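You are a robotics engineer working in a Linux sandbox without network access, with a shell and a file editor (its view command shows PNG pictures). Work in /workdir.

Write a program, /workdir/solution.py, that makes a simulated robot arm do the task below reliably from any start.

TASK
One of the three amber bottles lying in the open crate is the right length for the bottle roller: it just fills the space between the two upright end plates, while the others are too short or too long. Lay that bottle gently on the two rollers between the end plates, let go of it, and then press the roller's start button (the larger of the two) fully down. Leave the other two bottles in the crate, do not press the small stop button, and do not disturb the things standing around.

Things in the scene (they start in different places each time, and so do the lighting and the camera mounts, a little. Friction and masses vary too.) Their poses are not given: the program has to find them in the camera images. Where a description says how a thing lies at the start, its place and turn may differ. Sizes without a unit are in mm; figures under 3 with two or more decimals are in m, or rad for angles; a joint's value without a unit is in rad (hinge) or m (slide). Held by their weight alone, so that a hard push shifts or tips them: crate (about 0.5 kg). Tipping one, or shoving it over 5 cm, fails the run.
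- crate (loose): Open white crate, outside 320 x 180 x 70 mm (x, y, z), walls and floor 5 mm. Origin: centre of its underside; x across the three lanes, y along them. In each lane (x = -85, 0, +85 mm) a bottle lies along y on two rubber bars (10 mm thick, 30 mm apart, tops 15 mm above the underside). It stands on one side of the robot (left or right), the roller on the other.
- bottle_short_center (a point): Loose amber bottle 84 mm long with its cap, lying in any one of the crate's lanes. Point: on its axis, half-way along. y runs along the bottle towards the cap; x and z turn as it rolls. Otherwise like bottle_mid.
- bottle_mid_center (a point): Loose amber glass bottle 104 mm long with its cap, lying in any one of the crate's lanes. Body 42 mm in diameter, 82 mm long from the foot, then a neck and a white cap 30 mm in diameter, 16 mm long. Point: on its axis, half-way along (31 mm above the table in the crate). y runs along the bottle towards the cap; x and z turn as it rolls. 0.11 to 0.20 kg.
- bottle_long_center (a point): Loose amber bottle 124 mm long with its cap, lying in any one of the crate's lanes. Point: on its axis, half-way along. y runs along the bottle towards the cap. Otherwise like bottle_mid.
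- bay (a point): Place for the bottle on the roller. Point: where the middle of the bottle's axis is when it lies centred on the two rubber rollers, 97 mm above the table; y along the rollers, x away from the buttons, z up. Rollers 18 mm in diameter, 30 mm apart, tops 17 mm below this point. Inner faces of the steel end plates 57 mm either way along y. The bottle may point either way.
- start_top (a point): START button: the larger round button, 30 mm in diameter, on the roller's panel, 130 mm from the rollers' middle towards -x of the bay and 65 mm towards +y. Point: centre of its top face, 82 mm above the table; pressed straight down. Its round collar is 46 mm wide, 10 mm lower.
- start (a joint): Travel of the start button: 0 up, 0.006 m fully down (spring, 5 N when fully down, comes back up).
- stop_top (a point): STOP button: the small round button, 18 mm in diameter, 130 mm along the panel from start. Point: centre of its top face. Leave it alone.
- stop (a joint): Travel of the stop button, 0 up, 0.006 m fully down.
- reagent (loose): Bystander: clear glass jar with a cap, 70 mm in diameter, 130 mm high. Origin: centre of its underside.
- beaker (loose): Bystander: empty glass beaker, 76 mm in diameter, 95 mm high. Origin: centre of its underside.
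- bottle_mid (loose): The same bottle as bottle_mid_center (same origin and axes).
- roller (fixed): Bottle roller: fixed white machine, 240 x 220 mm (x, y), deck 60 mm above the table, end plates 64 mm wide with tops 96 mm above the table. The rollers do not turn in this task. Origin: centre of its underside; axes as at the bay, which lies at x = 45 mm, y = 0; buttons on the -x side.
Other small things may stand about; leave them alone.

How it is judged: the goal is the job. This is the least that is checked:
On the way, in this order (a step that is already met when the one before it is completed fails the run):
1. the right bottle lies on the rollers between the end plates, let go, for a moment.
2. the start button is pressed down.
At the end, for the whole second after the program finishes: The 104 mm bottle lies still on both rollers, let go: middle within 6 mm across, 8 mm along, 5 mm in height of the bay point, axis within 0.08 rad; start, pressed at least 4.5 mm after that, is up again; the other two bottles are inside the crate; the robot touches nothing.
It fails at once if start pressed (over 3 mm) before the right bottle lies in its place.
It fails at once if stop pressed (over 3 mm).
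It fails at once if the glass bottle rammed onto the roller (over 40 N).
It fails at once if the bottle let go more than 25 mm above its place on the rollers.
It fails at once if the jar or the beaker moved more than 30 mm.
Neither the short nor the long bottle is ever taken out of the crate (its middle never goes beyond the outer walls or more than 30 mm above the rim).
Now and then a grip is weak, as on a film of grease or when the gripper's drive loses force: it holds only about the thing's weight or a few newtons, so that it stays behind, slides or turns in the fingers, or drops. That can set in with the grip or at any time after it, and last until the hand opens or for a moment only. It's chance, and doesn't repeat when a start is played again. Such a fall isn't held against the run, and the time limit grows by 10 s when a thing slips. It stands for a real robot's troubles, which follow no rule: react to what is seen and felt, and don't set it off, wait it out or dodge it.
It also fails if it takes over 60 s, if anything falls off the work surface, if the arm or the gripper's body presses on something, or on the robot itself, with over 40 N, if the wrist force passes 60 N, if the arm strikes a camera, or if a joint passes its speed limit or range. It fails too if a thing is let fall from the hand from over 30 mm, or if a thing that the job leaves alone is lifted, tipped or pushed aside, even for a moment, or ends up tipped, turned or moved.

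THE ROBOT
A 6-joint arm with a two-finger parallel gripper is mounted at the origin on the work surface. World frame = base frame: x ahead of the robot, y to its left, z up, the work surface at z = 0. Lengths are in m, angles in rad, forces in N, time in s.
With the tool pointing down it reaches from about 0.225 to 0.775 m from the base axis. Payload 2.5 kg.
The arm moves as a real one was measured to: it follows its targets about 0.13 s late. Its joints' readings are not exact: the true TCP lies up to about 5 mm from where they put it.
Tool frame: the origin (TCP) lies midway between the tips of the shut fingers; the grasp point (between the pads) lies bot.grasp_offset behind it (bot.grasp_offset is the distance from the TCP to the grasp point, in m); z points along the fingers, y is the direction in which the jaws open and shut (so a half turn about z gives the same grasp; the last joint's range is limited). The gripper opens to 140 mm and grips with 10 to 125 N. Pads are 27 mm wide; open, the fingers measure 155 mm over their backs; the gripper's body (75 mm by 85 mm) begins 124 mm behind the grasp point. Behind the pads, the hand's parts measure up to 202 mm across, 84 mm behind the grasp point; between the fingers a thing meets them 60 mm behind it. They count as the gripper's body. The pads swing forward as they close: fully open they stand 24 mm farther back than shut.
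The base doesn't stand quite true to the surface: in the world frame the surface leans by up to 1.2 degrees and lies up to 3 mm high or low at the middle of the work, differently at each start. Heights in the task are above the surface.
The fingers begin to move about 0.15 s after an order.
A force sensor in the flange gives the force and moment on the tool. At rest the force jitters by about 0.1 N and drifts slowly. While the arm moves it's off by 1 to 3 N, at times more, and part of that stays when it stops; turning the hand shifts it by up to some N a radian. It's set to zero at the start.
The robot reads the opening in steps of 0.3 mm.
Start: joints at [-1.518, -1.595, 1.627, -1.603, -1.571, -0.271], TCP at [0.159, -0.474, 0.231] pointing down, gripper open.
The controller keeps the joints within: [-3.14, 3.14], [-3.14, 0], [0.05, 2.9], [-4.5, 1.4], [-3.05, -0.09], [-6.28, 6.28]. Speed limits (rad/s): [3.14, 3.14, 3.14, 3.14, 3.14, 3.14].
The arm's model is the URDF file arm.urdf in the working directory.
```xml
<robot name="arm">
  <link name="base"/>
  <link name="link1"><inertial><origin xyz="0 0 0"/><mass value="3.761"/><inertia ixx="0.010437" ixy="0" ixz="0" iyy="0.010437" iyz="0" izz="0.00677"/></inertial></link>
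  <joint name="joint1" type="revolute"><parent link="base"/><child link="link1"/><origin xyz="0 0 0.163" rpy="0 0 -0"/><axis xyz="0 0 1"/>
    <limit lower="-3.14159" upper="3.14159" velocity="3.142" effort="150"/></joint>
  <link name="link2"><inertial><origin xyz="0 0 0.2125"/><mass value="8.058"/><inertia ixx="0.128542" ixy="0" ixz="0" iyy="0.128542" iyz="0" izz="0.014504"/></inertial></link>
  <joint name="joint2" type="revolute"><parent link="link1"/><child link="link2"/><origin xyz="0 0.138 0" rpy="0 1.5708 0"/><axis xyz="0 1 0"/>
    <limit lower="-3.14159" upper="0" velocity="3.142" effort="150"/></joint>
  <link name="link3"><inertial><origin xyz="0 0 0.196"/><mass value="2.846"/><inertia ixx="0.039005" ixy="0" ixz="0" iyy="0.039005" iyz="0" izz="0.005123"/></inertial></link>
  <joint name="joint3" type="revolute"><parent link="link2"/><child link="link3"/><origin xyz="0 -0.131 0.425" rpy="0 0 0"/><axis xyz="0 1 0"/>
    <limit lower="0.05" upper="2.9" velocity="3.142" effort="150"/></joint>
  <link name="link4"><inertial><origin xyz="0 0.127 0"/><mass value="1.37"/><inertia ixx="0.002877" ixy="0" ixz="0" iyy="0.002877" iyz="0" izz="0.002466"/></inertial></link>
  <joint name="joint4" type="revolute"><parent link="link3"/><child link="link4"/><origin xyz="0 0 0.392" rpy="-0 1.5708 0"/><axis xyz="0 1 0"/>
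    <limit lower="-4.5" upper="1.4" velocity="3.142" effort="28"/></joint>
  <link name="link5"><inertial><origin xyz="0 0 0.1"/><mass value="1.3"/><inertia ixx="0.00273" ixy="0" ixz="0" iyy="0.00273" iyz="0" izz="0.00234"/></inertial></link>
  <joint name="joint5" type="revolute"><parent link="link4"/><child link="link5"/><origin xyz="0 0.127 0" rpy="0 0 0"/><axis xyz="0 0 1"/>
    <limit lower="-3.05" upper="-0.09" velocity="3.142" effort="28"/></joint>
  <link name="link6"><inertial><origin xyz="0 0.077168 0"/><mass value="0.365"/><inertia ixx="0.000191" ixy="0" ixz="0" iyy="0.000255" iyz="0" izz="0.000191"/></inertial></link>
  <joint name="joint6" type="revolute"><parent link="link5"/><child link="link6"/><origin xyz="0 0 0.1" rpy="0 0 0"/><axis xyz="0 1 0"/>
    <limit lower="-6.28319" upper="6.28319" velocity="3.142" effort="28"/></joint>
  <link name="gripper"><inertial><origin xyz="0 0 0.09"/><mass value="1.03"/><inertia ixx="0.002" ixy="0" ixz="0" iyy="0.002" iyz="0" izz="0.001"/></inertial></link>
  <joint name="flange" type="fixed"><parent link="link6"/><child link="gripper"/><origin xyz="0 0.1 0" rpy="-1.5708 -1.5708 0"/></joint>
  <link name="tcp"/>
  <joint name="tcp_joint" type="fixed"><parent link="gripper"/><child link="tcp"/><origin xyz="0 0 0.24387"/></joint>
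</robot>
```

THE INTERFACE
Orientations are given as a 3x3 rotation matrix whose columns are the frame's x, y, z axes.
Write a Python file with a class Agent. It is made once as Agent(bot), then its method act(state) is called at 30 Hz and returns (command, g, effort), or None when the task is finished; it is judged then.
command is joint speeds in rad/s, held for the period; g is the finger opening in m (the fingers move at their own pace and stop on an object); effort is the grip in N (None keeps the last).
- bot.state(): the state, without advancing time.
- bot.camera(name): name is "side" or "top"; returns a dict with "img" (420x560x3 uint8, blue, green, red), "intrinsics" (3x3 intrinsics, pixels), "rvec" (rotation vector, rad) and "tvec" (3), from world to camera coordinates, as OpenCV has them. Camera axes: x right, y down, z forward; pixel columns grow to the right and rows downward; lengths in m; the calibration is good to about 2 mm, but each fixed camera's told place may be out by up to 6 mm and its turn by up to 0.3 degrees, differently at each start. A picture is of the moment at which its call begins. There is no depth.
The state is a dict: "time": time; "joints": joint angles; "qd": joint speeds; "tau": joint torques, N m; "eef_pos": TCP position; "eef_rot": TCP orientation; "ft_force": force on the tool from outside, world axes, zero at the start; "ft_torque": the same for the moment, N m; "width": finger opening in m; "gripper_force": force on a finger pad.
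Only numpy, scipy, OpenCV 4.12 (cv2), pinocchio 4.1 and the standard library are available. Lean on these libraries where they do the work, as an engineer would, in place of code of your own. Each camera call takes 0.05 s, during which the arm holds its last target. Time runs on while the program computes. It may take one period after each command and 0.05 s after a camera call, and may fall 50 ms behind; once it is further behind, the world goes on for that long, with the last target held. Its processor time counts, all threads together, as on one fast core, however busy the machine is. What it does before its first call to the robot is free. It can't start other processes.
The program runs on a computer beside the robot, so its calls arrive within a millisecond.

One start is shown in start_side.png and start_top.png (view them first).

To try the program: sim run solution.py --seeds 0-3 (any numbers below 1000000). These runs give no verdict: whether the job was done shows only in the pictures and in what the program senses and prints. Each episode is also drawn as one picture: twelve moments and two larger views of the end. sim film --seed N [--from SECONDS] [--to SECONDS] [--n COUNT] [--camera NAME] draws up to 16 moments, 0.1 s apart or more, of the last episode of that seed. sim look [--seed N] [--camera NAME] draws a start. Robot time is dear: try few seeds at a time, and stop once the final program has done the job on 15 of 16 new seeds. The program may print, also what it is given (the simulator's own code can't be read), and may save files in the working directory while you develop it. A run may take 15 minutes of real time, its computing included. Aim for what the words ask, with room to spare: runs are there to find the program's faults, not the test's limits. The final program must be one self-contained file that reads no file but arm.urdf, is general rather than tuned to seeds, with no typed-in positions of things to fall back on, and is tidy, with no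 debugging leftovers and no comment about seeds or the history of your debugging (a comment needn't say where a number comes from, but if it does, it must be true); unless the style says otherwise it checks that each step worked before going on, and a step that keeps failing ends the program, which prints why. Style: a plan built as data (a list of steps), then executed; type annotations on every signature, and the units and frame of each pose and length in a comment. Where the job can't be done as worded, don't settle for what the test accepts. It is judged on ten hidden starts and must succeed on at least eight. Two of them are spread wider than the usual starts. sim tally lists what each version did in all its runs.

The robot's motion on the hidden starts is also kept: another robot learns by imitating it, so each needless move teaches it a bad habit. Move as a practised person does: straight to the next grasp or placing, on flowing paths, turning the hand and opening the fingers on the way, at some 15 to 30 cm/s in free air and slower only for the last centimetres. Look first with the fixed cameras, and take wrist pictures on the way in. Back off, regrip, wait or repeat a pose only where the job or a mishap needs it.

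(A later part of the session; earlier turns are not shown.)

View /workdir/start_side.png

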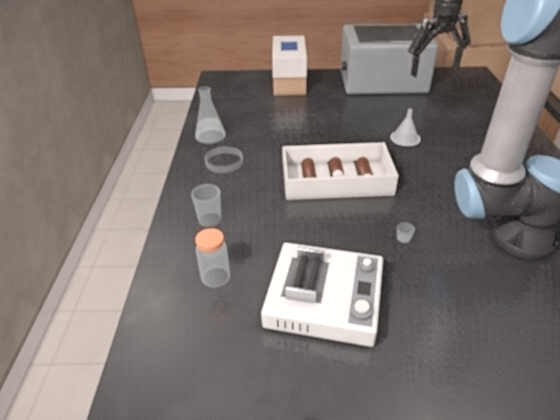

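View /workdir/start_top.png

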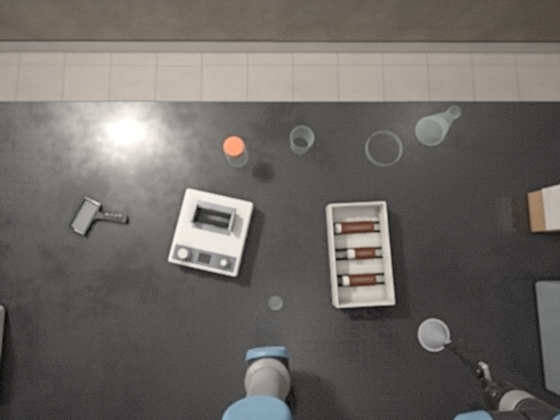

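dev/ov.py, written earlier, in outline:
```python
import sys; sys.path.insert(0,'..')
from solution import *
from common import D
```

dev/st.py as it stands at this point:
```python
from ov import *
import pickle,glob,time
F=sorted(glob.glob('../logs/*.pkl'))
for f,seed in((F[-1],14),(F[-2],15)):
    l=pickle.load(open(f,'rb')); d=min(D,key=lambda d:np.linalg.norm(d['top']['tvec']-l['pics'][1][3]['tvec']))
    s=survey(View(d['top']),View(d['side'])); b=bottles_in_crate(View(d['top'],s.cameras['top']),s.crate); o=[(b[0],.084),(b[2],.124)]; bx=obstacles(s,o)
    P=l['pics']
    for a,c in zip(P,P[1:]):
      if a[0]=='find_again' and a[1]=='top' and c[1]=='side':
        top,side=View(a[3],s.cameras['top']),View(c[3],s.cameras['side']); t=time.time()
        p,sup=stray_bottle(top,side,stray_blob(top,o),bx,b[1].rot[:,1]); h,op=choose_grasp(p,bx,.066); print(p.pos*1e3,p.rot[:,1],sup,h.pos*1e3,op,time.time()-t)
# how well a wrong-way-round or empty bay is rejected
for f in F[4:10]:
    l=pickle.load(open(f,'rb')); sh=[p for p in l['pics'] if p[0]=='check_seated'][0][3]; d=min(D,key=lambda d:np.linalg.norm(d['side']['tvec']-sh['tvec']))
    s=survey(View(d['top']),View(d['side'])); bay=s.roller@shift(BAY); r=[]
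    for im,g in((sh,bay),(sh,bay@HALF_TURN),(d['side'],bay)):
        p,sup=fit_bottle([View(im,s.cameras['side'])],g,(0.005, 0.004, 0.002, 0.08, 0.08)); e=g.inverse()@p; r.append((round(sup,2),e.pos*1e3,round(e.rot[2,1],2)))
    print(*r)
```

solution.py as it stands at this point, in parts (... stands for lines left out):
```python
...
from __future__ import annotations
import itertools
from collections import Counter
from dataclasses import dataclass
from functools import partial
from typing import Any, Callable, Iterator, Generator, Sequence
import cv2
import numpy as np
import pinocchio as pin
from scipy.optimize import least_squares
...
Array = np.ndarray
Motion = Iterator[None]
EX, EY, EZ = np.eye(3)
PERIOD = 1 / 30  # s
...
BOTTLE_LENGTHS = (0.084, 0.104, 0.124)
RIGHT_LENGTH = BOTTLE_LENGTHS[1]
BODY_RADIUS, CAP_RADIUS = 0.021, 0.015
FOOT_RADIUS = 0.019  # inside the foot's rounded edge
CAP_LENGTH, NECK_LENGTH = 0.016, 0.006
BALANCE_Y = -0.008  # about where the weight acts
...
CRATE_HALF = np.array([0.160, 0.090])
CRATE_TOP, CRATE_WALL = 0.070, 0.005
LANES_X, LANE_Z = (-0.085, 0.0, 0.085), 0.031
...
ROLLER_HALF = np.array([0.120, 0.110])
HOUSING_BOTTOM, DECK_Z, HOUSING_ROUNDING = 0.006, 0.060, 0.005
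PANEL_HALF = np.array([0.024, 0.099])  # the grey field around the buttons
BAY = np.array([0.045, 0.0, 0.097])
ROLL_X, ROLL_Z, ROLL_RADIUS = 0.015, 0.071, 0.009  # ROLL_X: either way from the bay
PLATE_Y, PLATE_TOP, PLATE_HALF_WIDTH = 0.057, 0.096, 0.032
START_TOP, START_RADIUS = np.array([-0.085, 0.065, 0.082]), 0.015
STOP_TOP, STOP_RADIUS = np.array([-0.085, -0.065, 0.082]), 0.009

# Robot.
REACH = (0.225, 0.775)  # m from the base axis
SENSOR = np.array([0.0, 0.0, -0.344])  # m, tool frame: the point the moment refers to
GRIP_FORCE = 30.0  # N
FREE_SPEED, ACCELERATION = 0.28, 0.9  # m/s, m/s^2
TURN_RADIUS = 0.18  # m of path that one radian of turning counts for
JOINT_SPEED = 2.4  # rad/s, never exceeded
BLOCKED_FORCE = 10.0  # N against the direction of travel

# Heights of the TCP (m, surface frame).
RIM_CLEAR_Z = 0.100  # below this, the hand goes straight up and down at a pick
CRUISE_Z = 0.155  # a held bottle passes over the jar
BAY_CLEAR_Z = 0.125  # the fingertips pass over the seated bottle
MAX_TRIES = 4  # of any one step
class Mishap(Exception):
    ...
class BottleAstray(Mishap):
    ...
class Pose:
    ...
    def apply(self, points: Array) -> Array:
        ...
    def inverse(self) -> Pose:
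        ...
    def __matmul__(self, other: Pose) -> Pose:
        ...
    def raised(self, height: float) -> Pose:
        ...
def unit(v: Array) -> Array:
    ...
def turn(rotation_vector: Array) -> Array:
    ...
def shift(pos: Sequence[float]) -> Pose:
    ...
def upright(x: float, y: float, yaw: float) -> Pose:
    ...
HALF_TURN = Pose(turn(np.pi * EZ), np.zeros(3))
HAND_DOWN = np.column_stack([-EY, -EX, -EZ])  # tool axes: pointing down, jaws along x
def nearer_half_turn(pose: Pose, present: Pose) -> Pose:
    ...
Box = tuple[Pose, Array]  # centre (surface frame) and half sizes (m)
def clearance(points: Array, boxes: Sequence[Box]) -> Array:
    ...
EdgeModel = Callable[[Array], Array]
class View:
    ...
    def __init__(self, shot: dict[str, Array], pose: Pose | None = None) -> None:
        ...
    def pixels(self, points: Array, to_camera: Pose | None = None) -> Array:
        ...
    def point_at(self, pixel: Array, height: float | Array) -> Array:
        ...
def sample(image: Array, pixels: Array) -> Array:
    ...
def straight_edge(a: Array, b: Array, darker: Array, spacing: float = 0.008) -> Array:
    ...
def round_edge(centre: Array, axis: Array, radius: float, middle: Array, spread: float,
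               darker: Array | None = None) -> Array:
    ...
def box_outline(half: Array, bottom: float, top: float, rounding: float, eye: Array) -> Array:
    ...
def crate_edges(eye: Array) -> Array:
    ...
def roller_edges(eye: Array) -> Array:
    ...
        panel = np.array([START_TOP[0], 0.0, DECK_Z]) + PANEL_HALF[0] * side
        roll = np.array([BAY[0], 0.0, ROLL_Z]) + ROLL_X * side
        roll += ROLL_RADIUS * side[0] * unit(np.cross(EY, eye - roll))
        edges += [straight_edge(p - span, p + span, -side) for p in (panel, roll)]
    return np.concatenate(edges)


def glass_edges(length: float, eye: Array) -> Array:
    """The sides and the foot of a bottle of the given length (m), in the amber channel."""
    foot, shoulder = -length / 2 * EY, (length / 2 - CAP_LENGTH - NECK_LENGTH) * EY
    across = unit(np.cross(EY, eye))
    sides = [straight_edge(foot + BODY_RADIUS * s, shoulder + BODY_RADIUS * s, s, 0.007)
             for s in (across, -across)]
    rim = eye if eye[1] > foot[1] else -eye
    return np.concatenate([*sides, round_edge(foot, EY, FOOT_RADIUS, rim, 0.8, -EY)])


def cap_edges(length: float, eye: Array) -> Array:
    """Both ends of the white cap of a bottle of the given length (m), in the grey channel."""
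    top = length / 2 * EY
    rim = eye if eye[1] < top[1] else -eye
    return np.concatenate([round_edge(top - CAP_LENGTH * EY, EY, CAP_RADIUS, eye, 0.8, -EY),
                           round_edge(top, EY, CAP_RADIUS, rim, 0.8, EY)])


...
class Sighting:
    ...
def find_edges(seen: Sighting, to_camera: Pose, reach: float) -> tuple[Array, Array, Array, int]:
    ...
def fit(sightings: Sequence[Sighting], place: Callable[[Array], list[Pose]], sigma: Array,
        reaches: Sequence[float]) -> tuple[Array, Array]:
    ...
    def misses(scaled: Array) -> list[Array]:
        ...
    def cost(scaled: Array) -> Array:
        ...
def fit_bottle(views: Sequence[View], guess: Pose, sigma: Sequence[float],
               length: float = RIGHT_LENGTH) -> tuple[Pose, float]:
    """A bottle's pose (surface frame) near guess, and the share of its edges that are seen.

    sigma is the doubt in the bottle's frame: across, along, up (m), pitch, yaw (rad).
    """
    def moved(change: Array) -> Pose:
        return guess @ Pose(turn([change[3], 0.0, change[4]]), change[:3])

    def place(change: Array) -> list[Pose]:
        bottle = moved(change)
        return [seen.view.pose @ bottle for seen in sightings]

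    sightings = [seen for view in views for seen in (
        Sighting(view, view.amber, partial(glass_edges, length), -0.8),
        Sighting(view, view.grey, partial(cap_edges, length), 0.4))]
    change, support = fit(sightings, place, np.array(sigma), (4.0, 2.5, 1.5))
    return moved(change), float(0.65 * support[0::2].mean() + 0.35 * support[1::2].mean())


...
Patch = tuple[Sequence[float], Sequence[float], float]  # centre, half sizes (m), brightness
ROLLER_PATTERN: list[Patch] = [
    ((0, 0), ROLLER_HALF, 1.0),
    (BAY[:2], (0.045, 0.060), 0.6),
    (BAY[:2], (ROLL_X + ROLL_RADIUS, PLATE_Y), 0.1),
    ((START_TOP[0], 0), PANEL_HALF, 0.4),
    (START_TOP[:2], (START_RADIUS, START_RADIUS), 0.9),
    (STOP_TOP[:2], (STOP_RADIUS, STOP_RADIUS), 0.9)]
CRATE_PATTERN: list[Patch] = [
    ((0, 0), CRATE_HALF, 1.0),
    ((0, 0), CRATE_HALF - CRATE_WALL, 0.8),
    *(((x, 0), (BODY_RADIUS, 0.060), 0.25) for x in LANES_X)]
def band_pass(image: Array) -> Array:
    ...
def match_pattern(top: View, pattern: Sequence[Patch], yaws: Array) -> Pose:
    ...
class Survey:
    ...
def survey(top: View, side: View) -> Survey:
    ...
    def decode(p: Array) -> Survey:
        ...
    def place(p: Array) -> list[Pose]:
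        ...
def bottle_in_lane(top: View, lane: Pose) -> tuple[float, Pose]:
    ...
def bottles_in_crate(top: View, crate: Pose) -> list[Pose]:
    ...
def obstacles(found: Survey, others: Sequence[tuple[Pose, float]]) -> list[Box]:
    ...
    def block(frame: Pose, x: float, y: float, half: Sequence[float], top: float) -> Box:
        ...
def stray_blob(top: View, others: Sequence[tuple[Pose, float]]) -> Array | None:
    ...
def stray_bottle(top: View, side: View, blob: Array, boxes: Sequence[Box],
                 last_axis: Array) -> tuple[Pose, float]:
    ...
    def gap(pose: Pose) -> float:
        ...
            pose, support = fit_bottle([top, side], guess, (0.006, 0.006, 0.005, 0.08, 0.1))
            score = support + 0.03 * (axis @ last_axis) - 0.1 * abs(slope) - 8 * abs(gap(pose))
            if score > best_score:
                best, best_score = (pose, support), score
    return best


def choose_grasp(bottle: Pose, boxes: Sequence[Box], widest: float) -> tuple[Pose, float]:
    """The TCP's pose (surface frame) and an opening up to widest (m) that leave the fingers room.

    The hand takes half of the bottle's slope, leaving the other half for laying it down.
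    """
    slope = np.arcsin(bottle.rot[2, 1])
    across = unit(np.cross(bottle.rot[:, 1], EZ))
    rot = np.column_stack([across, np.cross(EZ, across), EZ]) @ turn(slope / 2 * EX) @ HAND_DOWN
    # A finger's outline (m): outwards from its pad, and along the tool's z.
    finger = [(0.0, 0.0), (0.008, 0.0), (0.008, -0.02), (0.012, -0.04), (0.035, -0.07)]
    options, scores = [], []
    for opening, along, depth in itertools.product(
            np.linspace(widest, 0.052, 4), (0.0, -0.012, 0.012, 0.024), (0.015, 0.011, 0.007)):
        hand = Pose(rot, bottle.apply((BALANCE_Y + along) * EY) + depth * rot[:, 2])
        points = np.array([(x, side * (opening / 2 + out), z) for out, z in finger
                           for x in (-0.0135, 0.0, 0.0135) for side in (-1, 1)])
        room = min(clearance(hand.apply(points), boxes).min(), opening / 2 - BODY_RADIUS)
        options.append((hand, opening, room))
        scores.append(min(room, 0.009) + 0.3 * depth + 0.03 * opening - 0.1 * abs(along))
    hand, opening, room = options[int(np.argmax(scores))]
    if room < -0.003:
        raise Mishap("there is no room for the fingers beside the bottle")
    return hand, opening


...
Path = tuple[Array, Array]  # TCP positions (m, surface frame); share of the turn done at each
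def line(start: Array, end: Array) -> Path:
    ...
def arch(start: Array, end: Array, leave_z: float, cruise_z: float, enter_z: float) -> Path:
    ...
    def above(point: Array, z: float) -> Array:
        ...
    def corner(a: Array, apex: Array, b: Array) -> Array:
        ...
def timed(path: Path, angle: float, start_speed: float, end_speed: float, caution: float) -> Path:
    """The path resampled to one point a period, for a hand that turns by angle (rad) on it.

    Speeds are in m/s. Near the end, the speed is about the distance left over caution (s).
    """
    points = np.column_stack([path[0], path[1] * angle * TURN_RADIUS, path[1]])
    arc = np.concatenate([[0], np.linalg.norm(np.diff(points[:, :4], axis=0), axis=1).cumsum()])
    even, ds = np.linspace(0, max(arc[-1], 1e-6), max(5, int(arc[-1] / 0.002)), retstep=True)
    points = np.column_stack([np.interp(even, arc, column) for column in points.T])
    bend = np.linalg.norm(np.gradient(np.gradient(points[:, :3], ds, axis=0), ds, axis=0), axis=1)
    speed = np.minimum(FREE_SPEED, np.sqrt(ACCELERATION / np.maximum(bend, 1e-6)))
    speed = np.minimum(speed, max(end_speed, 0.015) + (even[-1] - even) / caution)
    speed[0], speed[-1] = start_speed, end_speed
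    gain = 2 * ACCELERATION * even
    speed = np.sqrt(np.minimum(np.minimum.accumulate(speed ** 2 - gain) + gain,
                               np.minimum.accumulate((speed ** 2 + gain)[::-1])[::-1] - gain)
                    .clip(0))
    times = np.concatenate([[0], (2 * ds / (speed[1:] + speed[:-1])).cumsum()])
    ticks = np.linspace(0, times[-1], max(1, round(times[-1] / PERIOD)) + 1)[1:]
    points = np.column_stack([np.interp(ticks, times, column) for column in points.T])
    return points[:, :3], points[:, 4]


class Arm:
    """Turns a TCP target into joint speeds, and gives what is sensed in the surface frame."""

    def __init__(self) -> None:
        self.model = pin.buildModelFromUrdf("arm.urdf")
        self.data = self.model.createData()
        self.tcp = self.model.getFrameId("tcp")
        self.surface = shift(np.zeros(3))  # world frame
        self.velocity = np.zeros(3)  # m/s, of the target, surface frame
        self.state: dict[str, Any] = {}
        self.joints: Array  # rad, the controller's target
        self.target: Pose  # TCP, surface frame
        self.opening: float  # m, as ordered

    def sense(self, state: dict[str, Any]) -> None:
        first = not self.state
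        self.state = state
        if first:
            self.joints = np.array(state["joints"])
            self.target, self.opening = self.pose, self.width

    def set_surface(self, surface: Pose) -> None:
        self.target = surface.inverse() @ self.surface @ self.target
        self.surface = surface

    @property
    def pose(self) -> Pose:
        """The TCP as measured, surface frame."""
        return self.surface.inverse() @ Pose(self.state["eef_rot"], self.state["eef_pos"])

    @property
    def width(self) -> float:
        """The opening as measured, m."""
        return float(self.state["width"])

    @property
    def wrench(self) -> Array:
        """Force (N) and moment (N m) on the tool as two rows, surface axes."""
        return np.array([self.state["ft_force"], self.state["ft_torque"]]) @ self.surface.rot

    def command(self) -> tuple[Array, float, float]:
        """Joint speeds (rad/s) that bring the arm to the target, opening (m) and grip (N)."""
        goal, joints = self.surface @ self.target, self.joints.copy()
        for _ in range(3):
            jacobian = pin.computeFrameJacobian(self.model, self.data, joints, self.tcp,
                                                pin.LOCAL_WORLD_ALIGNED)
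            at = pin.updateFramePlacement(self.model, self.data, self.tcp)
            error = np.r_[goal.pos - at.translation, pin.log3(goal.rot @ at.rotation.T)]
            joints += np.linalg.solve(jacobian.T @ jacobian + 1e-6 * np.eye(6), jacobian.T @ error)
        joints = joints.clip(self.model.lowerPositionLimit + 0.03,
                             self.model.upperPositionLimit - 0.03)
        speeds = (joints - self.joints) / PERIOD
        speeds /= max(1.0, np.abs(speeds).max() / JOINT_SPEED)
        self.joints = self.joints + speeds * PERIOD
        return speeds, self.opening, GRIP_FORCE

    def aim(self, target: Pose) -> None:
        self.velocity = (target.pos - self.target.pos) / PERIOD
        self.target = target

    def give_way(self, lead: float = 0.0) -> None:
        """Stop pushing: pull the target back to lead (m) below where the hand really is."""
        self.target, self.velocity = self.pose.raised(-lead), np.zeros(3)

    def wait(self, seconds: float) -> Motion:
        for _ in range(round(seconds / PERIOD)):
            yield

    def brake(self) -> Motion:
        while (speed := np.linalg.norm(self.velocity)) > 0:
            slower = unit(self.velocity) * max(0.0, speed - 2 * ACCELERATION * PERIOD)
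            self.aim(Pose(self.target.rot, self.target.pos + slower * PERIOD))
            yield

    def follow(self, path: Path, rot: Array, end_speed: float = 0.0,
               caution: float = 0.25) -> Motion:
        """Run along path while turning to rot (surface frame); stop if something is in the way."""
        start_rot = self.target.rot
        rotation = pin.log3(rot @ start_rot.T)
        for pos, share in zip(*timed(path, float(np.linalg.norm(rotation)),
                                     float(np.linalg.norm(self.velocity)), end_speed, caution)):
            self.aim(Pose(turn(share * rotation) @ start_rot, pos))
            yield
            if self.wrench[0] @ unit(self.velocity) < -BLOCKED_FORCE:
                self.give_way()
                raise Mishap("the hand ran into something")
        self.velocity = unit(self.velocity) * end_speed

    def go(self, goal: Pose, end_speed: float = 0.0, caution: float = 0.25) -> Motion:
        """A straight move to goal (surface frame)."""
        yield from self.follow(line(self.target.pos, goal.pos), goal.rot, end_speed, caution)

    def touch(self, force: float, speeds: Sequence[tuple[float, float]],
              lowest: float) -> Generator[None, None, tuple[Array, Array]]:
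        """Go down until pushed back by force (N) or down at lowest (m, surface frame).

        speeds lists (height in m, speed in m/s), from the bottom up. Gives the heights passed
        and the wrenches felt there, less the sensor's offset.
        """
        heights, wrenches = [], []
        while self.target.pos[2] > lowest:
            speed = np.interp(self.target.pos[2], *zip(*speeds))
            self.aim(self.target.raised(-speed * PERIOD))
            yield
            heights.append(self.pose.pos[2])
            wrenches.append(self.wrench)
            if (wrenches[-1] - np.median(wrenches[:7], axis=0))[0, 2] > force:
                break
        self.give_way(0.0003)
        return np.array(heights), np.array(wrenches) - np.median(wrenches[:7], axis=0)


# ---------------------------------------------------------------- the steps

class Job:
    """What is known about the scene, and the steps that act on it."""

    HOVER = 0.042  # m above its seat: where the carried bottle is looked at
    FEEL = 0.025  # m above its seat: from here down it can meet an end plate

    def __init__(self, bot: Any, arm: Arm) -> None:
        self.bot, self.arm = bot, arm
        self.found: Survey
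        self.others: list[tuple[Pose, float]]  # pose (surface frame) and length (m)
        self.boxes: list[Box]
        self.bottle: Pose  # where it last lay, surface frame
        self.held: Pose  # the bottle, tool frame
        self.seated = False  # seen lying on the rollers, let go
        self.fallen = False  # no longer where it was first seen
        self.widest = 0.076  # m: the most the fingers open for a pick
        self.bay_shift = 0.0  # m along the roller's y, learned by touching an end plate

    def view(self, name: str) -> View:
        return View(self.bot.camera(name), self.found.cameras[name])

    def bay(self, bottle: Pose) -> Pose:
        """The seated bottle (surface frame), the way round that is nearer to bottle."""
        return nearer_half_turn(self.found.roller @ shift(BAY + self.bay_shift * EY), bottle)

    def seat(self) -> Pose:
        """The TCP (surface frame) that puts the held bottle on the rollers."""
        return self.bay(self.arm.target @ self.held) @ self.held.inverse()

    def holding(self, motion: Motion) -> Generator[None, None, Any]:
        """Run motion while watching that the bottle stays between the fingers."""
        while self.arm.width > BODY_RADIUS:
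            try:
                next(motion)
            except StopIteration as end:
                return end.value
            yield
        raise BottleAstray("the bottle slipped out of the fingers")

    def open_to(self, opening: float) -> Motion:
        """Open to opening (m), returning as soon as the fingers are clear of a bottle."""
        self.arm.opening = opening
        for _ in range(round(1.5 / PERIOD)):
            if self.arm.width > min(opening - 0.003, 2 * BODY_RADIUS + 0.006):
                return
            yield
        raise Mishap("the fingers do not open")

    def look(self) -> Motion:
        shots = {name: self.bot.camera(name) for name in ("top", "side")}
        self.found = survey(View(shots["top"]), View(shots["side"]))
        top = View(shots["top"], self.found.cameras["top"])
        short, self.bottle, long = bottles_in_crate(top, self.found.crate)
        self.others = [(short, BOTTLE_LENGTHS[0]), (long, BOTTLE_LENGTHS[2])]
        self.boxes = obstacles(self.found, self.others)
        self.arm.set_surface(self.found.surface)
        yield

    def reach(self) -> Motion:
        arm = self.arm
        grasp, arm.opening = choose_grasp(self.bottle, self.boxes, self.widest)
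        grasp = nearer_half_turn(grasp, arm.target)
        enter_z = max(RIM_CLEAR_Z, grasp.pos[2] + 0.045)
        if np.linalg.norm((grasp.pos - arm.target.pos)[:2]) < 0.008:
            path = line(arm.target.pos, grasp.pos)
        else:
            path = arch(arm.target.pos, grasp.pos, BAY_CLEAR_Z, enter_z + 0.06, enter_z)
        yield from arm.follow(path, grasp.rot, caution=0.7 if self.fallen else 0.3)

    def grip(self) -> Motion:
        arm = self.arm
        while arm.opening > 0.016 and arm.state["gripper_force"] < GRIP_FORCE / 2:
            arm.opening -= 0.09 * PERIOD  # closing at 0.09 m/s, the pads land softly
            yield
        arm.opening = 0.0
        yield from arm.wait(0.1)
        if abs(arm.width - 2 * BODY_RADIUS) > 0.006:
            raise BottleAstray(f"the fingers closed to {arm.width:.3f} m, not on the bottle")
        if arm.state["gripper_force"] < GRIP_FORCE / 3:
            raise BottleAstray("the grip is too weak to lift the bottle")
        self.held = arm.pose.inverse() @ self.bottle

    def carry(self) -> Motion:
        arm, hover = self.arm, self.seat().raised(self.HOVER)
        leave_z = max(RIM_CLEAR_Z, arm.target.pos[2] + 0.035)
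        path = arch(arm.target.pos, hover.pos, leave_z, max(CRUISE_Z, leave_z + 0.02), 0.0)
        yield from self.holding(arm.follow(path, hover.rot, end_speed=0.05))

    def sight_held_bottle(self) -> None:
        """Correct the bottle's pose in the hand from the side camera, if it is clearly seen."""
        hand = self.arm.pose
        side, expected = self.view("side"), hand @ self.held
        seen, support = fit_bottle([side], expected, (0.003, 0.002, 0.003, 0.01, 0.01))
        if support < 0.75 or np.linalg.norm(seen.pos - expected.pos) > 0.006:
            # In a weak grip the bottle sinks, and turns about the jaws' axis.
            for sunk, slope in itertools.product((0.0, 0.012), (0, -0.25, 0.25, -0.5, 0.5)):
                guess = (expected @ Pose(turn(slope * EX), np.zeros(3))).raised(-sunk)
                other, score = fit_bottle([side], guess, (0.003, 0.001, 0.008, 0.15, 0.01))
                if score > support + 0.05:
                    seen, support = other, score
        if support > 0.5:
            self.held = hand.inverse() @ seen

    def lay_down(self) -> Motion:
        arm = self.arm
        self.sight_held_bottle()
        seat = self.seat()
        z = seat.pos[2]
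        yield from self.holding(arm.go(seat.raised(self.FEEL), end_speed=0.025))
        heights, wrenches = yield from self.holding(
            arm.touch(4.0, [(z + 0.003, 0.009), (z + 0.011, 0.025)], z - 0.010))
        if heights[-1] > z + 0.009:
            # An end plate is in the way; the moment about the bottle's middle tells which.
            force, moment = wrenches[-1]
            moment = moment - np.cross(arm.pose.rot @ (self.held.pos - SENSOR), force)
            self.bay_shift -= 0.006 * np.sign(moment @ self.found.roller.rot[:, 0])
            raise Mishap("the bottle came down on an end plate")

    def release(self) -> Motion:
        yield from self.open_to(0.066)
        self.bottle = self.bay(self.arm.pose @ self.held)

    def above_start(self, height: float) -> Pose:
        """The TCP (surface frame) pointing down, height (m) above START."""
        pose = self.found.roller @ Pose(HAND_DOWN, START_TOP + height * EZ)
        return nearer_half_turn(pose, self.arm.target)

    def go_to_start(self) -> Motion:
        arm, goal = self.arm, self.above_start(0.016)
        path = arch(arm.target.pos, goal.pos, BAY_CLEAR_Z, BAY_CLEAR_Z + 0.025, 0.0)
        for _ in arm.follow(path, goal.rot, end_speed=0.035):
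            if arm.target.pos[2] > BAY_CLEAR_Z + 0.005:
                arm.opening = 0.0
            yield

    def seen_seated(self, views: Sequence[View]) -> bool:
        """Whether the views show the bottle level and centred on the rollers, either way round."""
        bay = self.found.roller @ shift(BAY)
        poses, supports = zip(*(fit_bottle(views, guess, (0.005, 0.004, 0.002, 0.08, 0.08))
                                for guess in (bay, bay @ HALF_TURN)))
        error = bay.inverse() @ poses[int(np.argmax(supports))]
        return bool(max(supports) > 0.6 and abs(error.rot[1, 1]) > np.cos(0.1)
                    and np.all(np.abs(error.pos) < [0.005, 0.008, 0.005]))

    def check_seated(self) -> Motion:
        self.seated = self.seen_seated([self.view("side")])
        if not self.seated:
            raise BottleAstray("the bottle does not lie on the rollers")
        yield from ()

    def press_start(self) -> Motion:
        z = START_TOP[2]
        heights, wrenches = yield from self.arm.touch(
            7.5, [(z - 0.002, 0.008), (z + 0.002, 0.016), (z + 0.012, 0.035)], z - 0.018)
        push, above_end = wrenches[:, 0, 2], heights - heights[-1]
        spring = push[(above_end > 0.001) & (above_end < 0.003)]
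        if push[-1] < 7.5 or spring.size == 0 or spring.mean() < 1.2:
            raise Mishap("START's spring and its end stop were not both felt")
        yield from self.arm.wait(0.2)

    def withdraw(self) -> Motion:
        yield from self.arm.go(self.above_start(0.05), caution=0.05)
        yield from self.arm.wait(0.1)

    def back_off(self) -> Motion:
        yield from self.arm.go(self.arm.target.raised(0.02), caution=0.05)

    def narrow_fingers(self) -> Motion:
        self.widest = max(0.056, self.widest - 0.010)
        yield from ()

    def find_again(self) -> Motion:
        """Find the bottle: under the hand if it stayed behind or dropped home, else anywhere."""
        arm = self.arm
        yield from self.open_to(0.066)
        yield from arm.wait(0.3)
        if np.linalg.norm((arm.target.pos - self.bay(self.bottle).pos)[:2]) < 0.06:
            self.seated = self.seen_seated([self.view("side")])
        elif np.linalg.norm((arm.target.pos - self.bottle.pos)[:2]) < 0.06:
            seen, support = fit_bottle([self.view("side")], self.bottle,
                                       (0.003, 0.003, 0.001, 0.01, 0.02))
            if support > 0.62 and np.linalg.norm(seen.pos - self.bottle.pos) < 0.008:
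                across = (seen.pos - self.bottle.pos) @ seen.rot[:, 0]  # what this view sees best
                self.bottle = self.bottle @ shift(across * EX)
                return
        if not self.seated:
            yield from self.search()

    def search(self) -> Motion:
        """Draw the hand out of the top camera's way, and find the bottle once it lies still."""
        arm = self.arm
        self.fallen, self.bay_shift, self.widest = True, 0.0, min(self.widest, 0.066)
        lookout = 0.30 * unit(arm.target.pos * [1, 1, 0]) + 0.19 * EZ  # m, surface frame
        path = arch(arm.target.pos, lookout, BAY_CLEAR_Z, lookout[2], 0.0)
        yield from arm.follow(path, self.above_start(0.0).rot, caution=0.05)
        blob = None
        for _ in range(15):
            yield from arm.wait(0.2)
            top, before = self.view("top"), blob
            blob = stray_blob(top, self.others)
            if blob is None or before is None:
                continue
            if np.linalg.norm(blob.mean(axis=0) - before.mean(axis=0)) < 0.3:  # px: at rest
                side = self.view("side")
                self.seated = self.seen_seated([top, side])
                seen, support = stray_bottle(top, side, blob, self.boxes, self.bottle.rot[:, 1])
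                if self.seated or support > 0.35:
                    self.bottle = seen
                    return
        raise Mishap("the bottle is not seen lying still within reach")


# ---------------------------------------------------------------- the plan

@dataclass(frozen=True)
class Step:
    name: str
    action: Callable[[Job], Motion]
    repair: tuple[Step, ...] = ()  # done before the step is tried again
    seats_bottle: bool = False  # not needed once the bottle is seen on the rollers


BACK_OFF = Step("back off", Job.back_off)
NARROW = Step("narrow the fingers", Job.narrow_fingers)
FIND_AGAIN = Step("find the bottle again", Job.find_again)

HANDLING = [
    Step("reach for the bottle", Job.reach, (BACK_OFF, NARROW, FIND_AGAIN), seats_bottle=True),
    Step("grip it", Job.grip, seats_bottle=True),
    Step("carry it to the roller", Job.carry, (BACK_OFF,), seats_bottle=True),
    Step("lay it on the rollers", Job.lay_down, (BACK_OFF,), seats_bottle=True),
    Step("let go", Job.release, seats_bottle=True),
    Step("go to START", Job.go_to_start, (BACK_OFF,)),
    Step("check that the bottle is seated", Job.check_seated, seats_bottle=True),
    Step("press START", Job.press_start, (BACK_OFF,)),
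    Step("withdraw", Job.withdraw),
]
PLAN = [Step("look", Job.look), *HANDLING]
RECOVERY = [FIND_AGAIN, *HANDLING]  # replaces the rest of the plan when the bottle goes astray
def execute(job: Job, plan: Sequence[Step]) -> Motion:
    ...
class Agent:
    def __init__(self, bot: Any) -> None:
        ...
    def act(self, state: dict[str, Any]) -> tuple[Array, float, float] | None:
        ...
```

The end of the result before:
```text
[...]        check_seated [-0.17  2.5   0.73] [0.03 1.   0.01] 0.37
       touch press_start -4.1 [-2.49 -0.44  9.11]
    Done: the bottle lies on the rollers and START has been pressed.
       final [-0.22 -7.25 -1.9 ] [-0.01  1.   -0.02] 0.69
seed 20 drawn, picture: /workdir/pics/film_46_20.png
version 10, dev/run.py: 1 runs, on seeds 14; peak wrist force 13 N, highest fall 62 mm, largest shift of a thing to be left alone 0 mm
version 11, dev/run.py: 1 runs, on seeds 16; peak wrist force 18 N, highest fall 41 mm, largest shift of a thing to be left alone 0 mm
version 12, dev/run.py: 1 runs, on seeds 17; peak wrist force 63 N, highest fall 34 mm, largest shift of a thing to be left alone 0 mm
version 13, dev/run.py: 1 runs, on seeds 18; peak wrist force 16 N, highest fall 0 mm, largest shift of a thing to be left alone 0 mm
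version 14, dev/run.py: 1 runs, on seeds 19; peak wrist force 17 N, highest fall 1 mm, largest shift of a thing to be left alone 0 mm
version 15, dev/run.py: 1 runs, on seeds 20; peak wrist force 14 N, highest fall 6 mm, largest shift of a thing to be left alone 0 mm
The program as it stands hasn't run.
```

```bash
cd /workdir; sim film --seed 17 --from 6.6 --to 8.1 --n 16 --camera side; sim film --seed 20 --from 12.2 --n 2 --camera top;  cd dev; python3 - <<'E'
from ov import *
import pickle,glob
F=sorted(glob.glob('../logs/*.pkl')); rows=[]
for f in F[-3:]:
  l=pickle.load(open(f,'rb')); P=[Pose(*p) for p in l['found']]; c=P[3].apply(BAY); ims=[]
  for p in [[p for p in l['pics'] if p[0]=='check_seated'][0]]+l['pics'][-2:]:
    v=View(p[3],P[1 if p[1]=='top' else 2]); ims.append(draw(p[3]['img'],v,[],v.pixels(c),(64,56),9))
  rows.append(np.hstack(ims))
cv2.imwrite('../pics/ov.png',np.vstack(rows))
E
ls -t ../pics | head -4
```

View /workdir/pics/ov.png

View /workdir/pics/film_43_17.png

```text
picture: /workdir/pics/part_0_17.png
picture: /workdir/pics/part_1_20.png
ov.png
part_1_20.png
part_0_17.png
film_46_20.png
```

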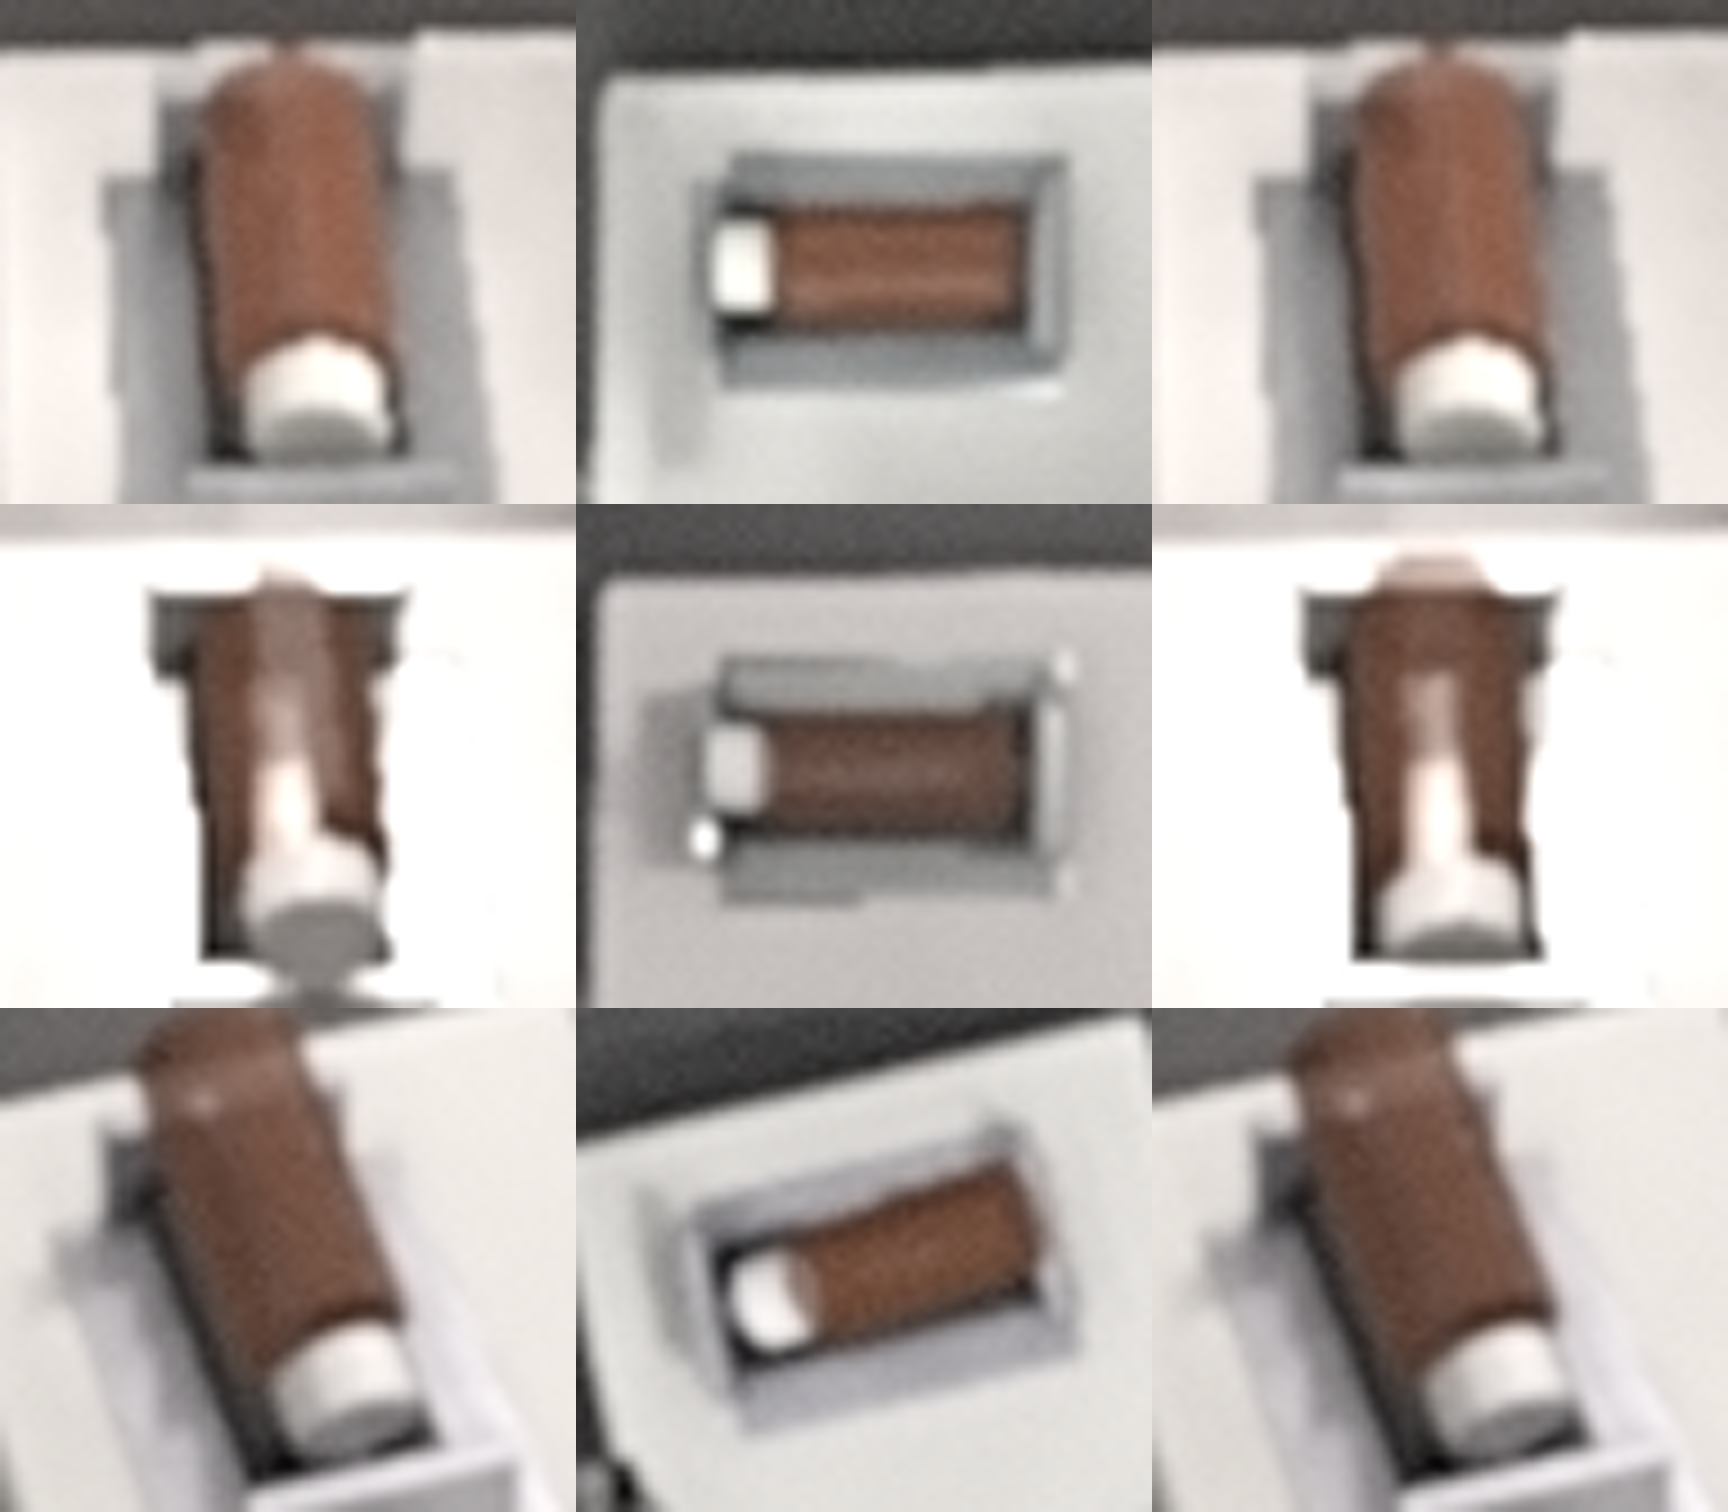

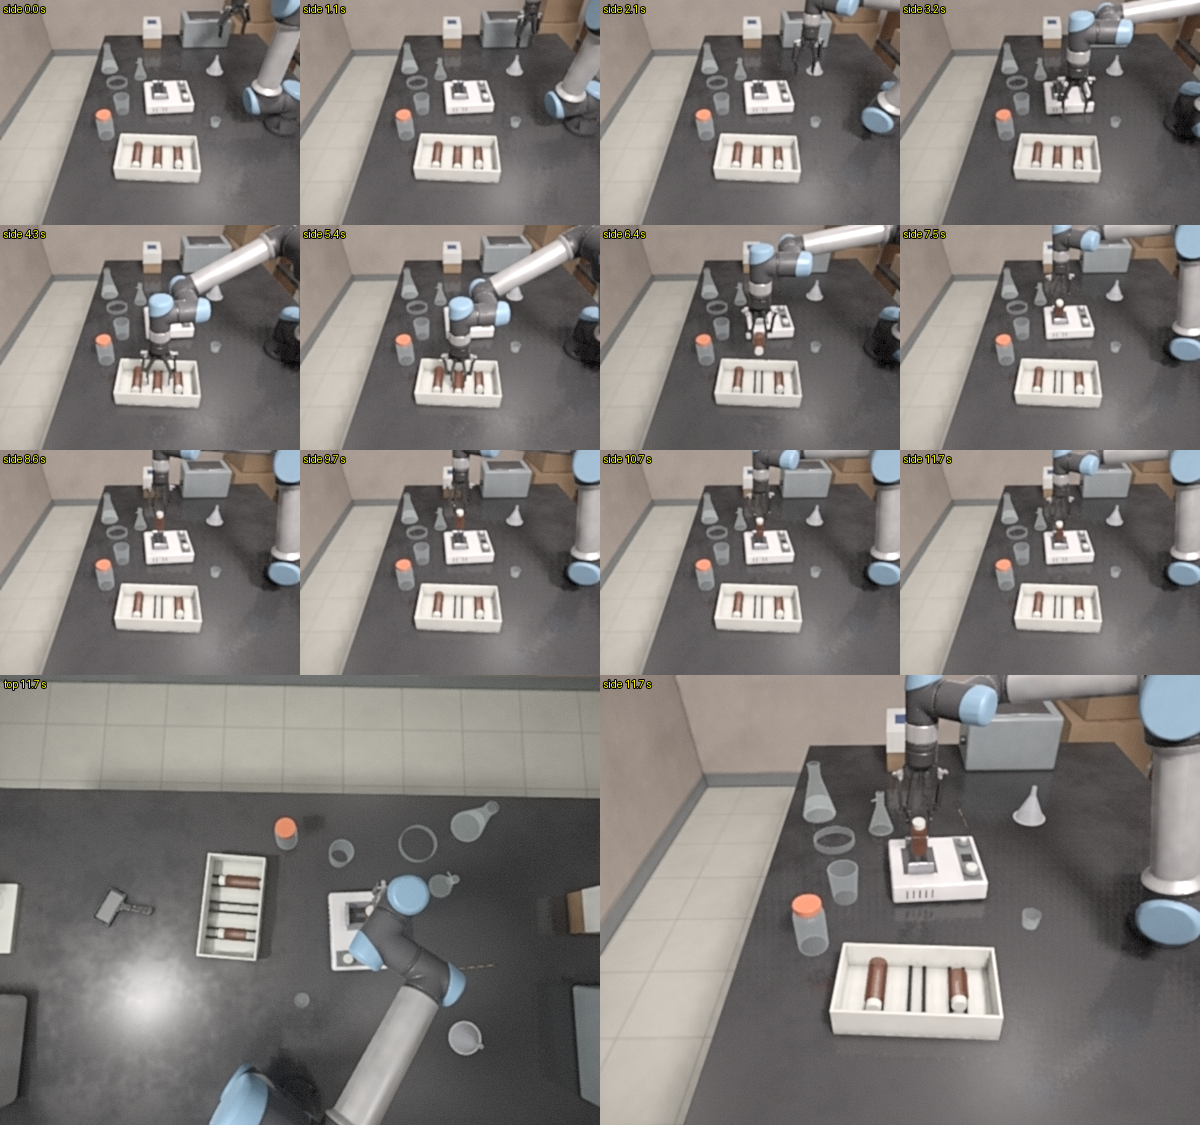

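```bash
cd /workdir; python3 - <<'E'
s=open('solution.py').read()
def rep(a,b):
    global s
    assert s.count(a)==1,a
    s=s.replace(a,b)
def between(a,b,new):
    global s
    i=s.index(a); j=s.index(b,i); s=s[:i]+new+s[j:]
between("def glass_edges","def cap_edges",'''def side_edges(length: float, eye: Array) -> Array:
    """The sides of the glass body of a bottle of the given length (m)."""
    foot, shoulder = -length / 2 * EY, (length / 2 - CAP_LENGTH - NECK_LENGTH) * EY
    across = unit(np.cross(EY, eye))
    return np.concatenate([straight_edge(foot + BODY_RADIUS * s, shoulder + BODY_RADIUS * s, s,
                                         0.007) for s in (across, -across)])


def foot_edge(length: float, eye: Array) -> Array:
    """The outline of the foot of a bottle of the given length (m)."""
    foot = -length / 2 * EY
    return round_edge(foot, EY, FOOT_RADIUS, eye if eye[1] > foot[1] else -eye, 0.8, -EY)


''')
rep(" length (m), in the grey channel."," length (m).")
rep("        Sighting(view, view.amber, partial(glass_edges, length), -0.8),\n","        Sighting(view, view.amber, partial(side_edges, length), -0.8),\n        Sighting(view, view.amber, partial(foot_edge, length), -0.8),\n")
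rep("float(0.65 * support[0::2].mean() + 0.35 * support[1::2].mean())","float(support.mean())")
rep("def choose_grasp",'''def lies_seated(views: Sequence[View], roller: Pose) -> bool:
    """Whether a bottle lying on the rollers explains the views better than one on an end plate."""
    bay = roller @ shift(BAY)
    rests = [shift([0.0, 0.0, 0.0]),  # m and rad from the bay, with the cap towards +y: seated,
             Pose(turn(-0.24 * EX), np.array([0.0, -0.009, 0.007])),  # its foot on a plate,
             Pose(turn(0.14 * EX), np.array([0.0, 0.009, 0.007]))]  # its cap on a plate
    poses, supports = zip(*(fit_bottle(views, way @ rest, (0.004, 0.003, 0.002, 0.02, 0.05))
                            for way in (bay, bay @ HALF_TURN) for rest in rests))
    error = bay.inverse() @ poses[int(np.argmax(supports))]
    return bool(max(supports) > 0.5 and abs(error.rot[1, 1]) > np.cos(0.08)
                and np.all(np.abs(error.pos) < [0.005, 0.008, 0.005]))


def choose_grasp''')
between("    def seen_seated","    def check_seated","")
rep('''        self.seated = self.seen_seated([self.view("side")])
        if not''','''        self.seated = lies_seated([self.view("top"), self.view("side")], self.found.roller)
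        if not''')
rep('self.seen_seated([self.view("side")])','lies_seated([self.view("side")], self.found.roller)')
rep('self.seen_seated([top, side])','lies_seated([top, side], self.found.roller)')
between("    def sight_held_bottle","    def lay_down",'''    def sight_held_bottle(self) -> bool:
        """Correct the bottle's pose in the hand from the side camera; False if it is not seen."""
        hand = self.arm.pose
        side, expected = self.view("side"), hand @ self.held
        seen, support = fit_bottle([side], expected, (0.003, 0.002, 0.003, 0.01, 0.01))
        if support < 0.7 or np.linalg.norm((seen.pos - expected.pos) @ expected.rot[:, 1:]) > 0.005:
            # In a weak grip the bottle sinks, and turns about the jaws' axis.
            for sunk, slope in itertools.product((0.0, 0.012), np.arange(-1.0, 1.1, 0.2)):
                guess = (expected @ Pose(turn(slope * EX), np.zeros(3))).raised(-sunk)
                other, score = fit_bottle([side], guess, (0.004, 0.002, 0.006, 0.1, 0.01))
                if score - 0.05 - 0.1 * abs(slope) > support:
                    seen, support = other, score - 0.05 - 0.1 * abs(slope)
        if support > 0.45:
            self.held = hand.inverse() @ seen
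        return support > 0.45

    def check_held(self) -> Motion:
        yield from self.holding(self.arm.wait(0.15))
        if not self.sight_held_bottle():
            raise Mishap("the bottle is not seen lying across the fingers")

''')
rep('''Job.carry, (BACK_OFF,)''','''Job.carry, (BACK_OFF, CHECK_HELD)''')
rep('''NARROW = Step''','''CHECK_HELD = Step("look at the held bottle", Job.check_held)
NARROW = Step''')
rep('''        yield from self.holding(arm.follow(path, hover.rot, end_speed=0.05))''','''        yield from self.holding(arm.follow(path, hover.rot, 0.05, self.caution))''')
rep("caution=0.7 if self.fallen else 0.3)","caution=self.caution)")
rep("        self.fallen = False  # no longer where it was first seen\n","        self.caution = BRISK  # s: how gradually the bottle and the bay are approached\n")
rep("self.fallen, self.bay_shift, self.widest = True, 0.0,","self.caution, self.bay_shift, self.widest = WARY, 0.0,")
rep("""    def back_off(self) -> Motion:
""","""    def back_off(self) -> Motion:
        self.caution = WARY
""")
rep("TURN_RADIUS =","BRISK, WARY = 0.28, 0.65  # s: near a path's end, the speed is the distance left over this\nTURN_RADIUS =")
s=s.replace("caution: float = 0.25","caution: float = BRISK")
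open('solution.py','w').write(s)
E
cd dev; cat > st2.py <<'E'
from ov import *
import solution as S, pickle,glob,time
F=sorted(glob.glob('../logs/*.pkl'))[4:]
fb=S.fit_bottle; R=[]
def f(*a):
    r=fb(*a); R.append(r); return r
S.fit_bottle=f
for k,fn in enumerate(F):
    l=pickle.load(open(fn,'rb')); P=l['pics']; d=min(D,key=lambda d:np.linalg.norm(d['side']['tvec']-P[-1][3]['tvec'])); seed=[i for i,x in enumerate(D) if x is d][0]
    s=survey(View(d['top']),View(d['side'])); V=lambda p:View(p[3],s.cameras[p[1]])
    sets=[('final',[V(P[-2]),V(P[-1])])]+[('side',[V(p)]) for p in P if p[0]=='check_seated']+[('lookout',[V(a),V(c)]) for a,c in zip(P,P[1:]) if a[0]=='find_again' and (a[1],c[1])==('top','side')][:1]
    o=[]
    for n,v in sets:
        R.clear(); t=time.process_time(); ok=lies_seated(v,s.roller); o.append(f"{n} {ok} {np.array([r[1] for r in R])} {time.process_time()-t:.2f}")
    print(k,*o,sep=' | ')
    b=bottles_in_crate(View(d['top'],s.cameras['top']),s.crate)[1]
    g=[e for e in l['log'] if e[0]=='grip'][0]
    p=[p for p in P if p[0]=='lay_down']
    if p and not any(q[0]=='find_again' and q[2]<p[0][2] for q in P):
        p=p[0]; h,_=choose_grasp(b,[],.076); h=nearer_half_turn(h,Pose(p[4],p[5])); e=Pose(p[4],p[5])@h.inverse()@b; q,su=fb([V(p)],e,(0.003, 0.002, 0.003, 0.01, 0.01)); print('      held',(e.inverse()@q).pos*1e3,round(su,2))
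print([round(fb([View(d['side'],(s:=survey(View(d['top']),View(d['side']))).cameras['side'])],bottles_in_crate(View(d['top'],s.cameras['top']),s.crate)[1],(0.003, 0.003, 0.001, 0.01, 0.02))[1],2) for d in D])
E
python3 st2.py; python3 st.py 2>&1 | head -0
```

```text
0 | final True [0.91 0.68 0.84 0.33 0.23 0.42] 0.08 | side True [0.74 0.49 0.48 0.37 0.26 0.36] 0.04
      held [-0.88  0.48 -1.26] 0.83
1 | final True [0.84 0.49 0.77 0.43 0.19 0.4 ] 0.07 | side True [0.78 0.47 0.47 0.4  0.29 0.44] 0.05
      held [ 1.43  0.52 -0.79] 0.78
2 | final True [0.88 0.72 0.76 0.23 0.23 0.56] 0.07 | side True [0.75 0.41 0.63 0.23 0.33 0.26] 0.04
      held [-0.07  0.76 -1.97] 0.9
3 | final True [0.9  0.69 0.75 0.23 0.25 0.56] 0.07 | side True [0.8  0.44 0.71 0.24 0.3  0.29] 0.04
      held [ 1.81  1.19 -2.71] 0.9
4 | final True [0.87 0.49 0.79 0.43 0.31 0.39] 0.07 | side True [0.83 0.35 0.59 0.54 0.47 0.37] 0.04
      held [ 5.12  0.16 -1.94] 0.74
5 | final True [0.97 0.78 0.75 0.28 0.26 0.53] 0.06 | side True [0.86 0.61 0.54 0.29 0.32 0.24] 0.04
      held [ 0.68  0.9  -1.74] 0.82
6 | final True [0.87 0.68 0.67 0.21 0.17 0.43] 0.06 | side True [0.88 0.52 0.53 0.17 0.17 0.24] 0.04
7 | final True [0.83 0.7  0.75 0.29 0.29 0.49] 0.06 | side True [0.8  0.44 0.58 0.29 0.29 0.23] 0.04
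      held [ 0.51  0.81 -2.07] 0.88
8 | final True [0.84 0.64 0.47 0.46 0.27 0.49] 0.06 | side True [0.83 0.49 0.54 0.35 0.3  0.48] 0.04
      held [-0.03  1.59 -3.21] 0.83
9 | final True [0.79 0.64 0.51 0.52 0.28 0.48] 0.06 | side True [0.8  0.51 0.56 0.49 0.27 0.43] 0.04
      held [ 0.47 -2.82  5.87] 0.41
10 | final True [0.85 0.67 0.69 0.31 0.3  0.34] 0.07 | side True [0.79 0.46 0.53 0.33 0.41 0.26] 0.04 | lookout False [0.14 0.14 0.18 0.15 0.13 0.08] 0.06
11 | final False [0.19 0.07 0.16 0.15 0.04 0.03] 0.07 | lookout False [0.17 0.06 0.15 0.14 0.06 0.06] 0.07
12 | final True [0.42 0.17 0.63 0.76 0.66 0.62] 0.08 | side False [0.45 0.21 0.56 0.63 0.7  0.63] 0.05 | lookout False [0.17 0.06 0.16 0.15 0.06 0.06] 0.07
13 | final True [0.43 0.19 0.58 0.7  0.68 0.58] 0.08 | side False [0.63 0.3  0.71 0.61 0.5  0.58] 0.05 | lookout False [0.1  0.05 0.15 0.12 0.06 0.  ] 0.06
14 | final True [0.93 0.58 0.79 0.27 0.24 0.31] 0.07 | side True [0.78 0.42 0.6  0.35 0.26 0.4 ] 0.04
      held [0.42 0.03 0.38] 0.93
15 | final True [0.86 0.57 0.71 0.4  0.29 0.4 ] 0.08 | side False [0.42 0.25 0.62 0.48 0.22 0.39] 0.05 | side True [0.85 0.3  0.49 0.66 0.38 0.46] 0.04 | lookout False [0.71 0.24 0.85 0.56 0.35 0.49] 0.07
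      held [ 5.21  0.55 -0.92] 0.75
16 | final False [0.66 0.91 0.41 0.26 0.17 0.32] 0.07 | side False [0.47 0.93 0.47 0.27 0.2  0.26] 0.04
      held [ 1.71  0.59 -1.08] 0.75
[0.86, 0.79, 0.78, 0.68, 0.8, 0.87, 0.79, 0.8, 0.82, 0.79, 0.71, 0.74, 0.87, 0.71, 0.83, 0.79, 0.73, 0.77, 0.8, 0.71, 0.8, 0.75, 0.87, 0.75]
```

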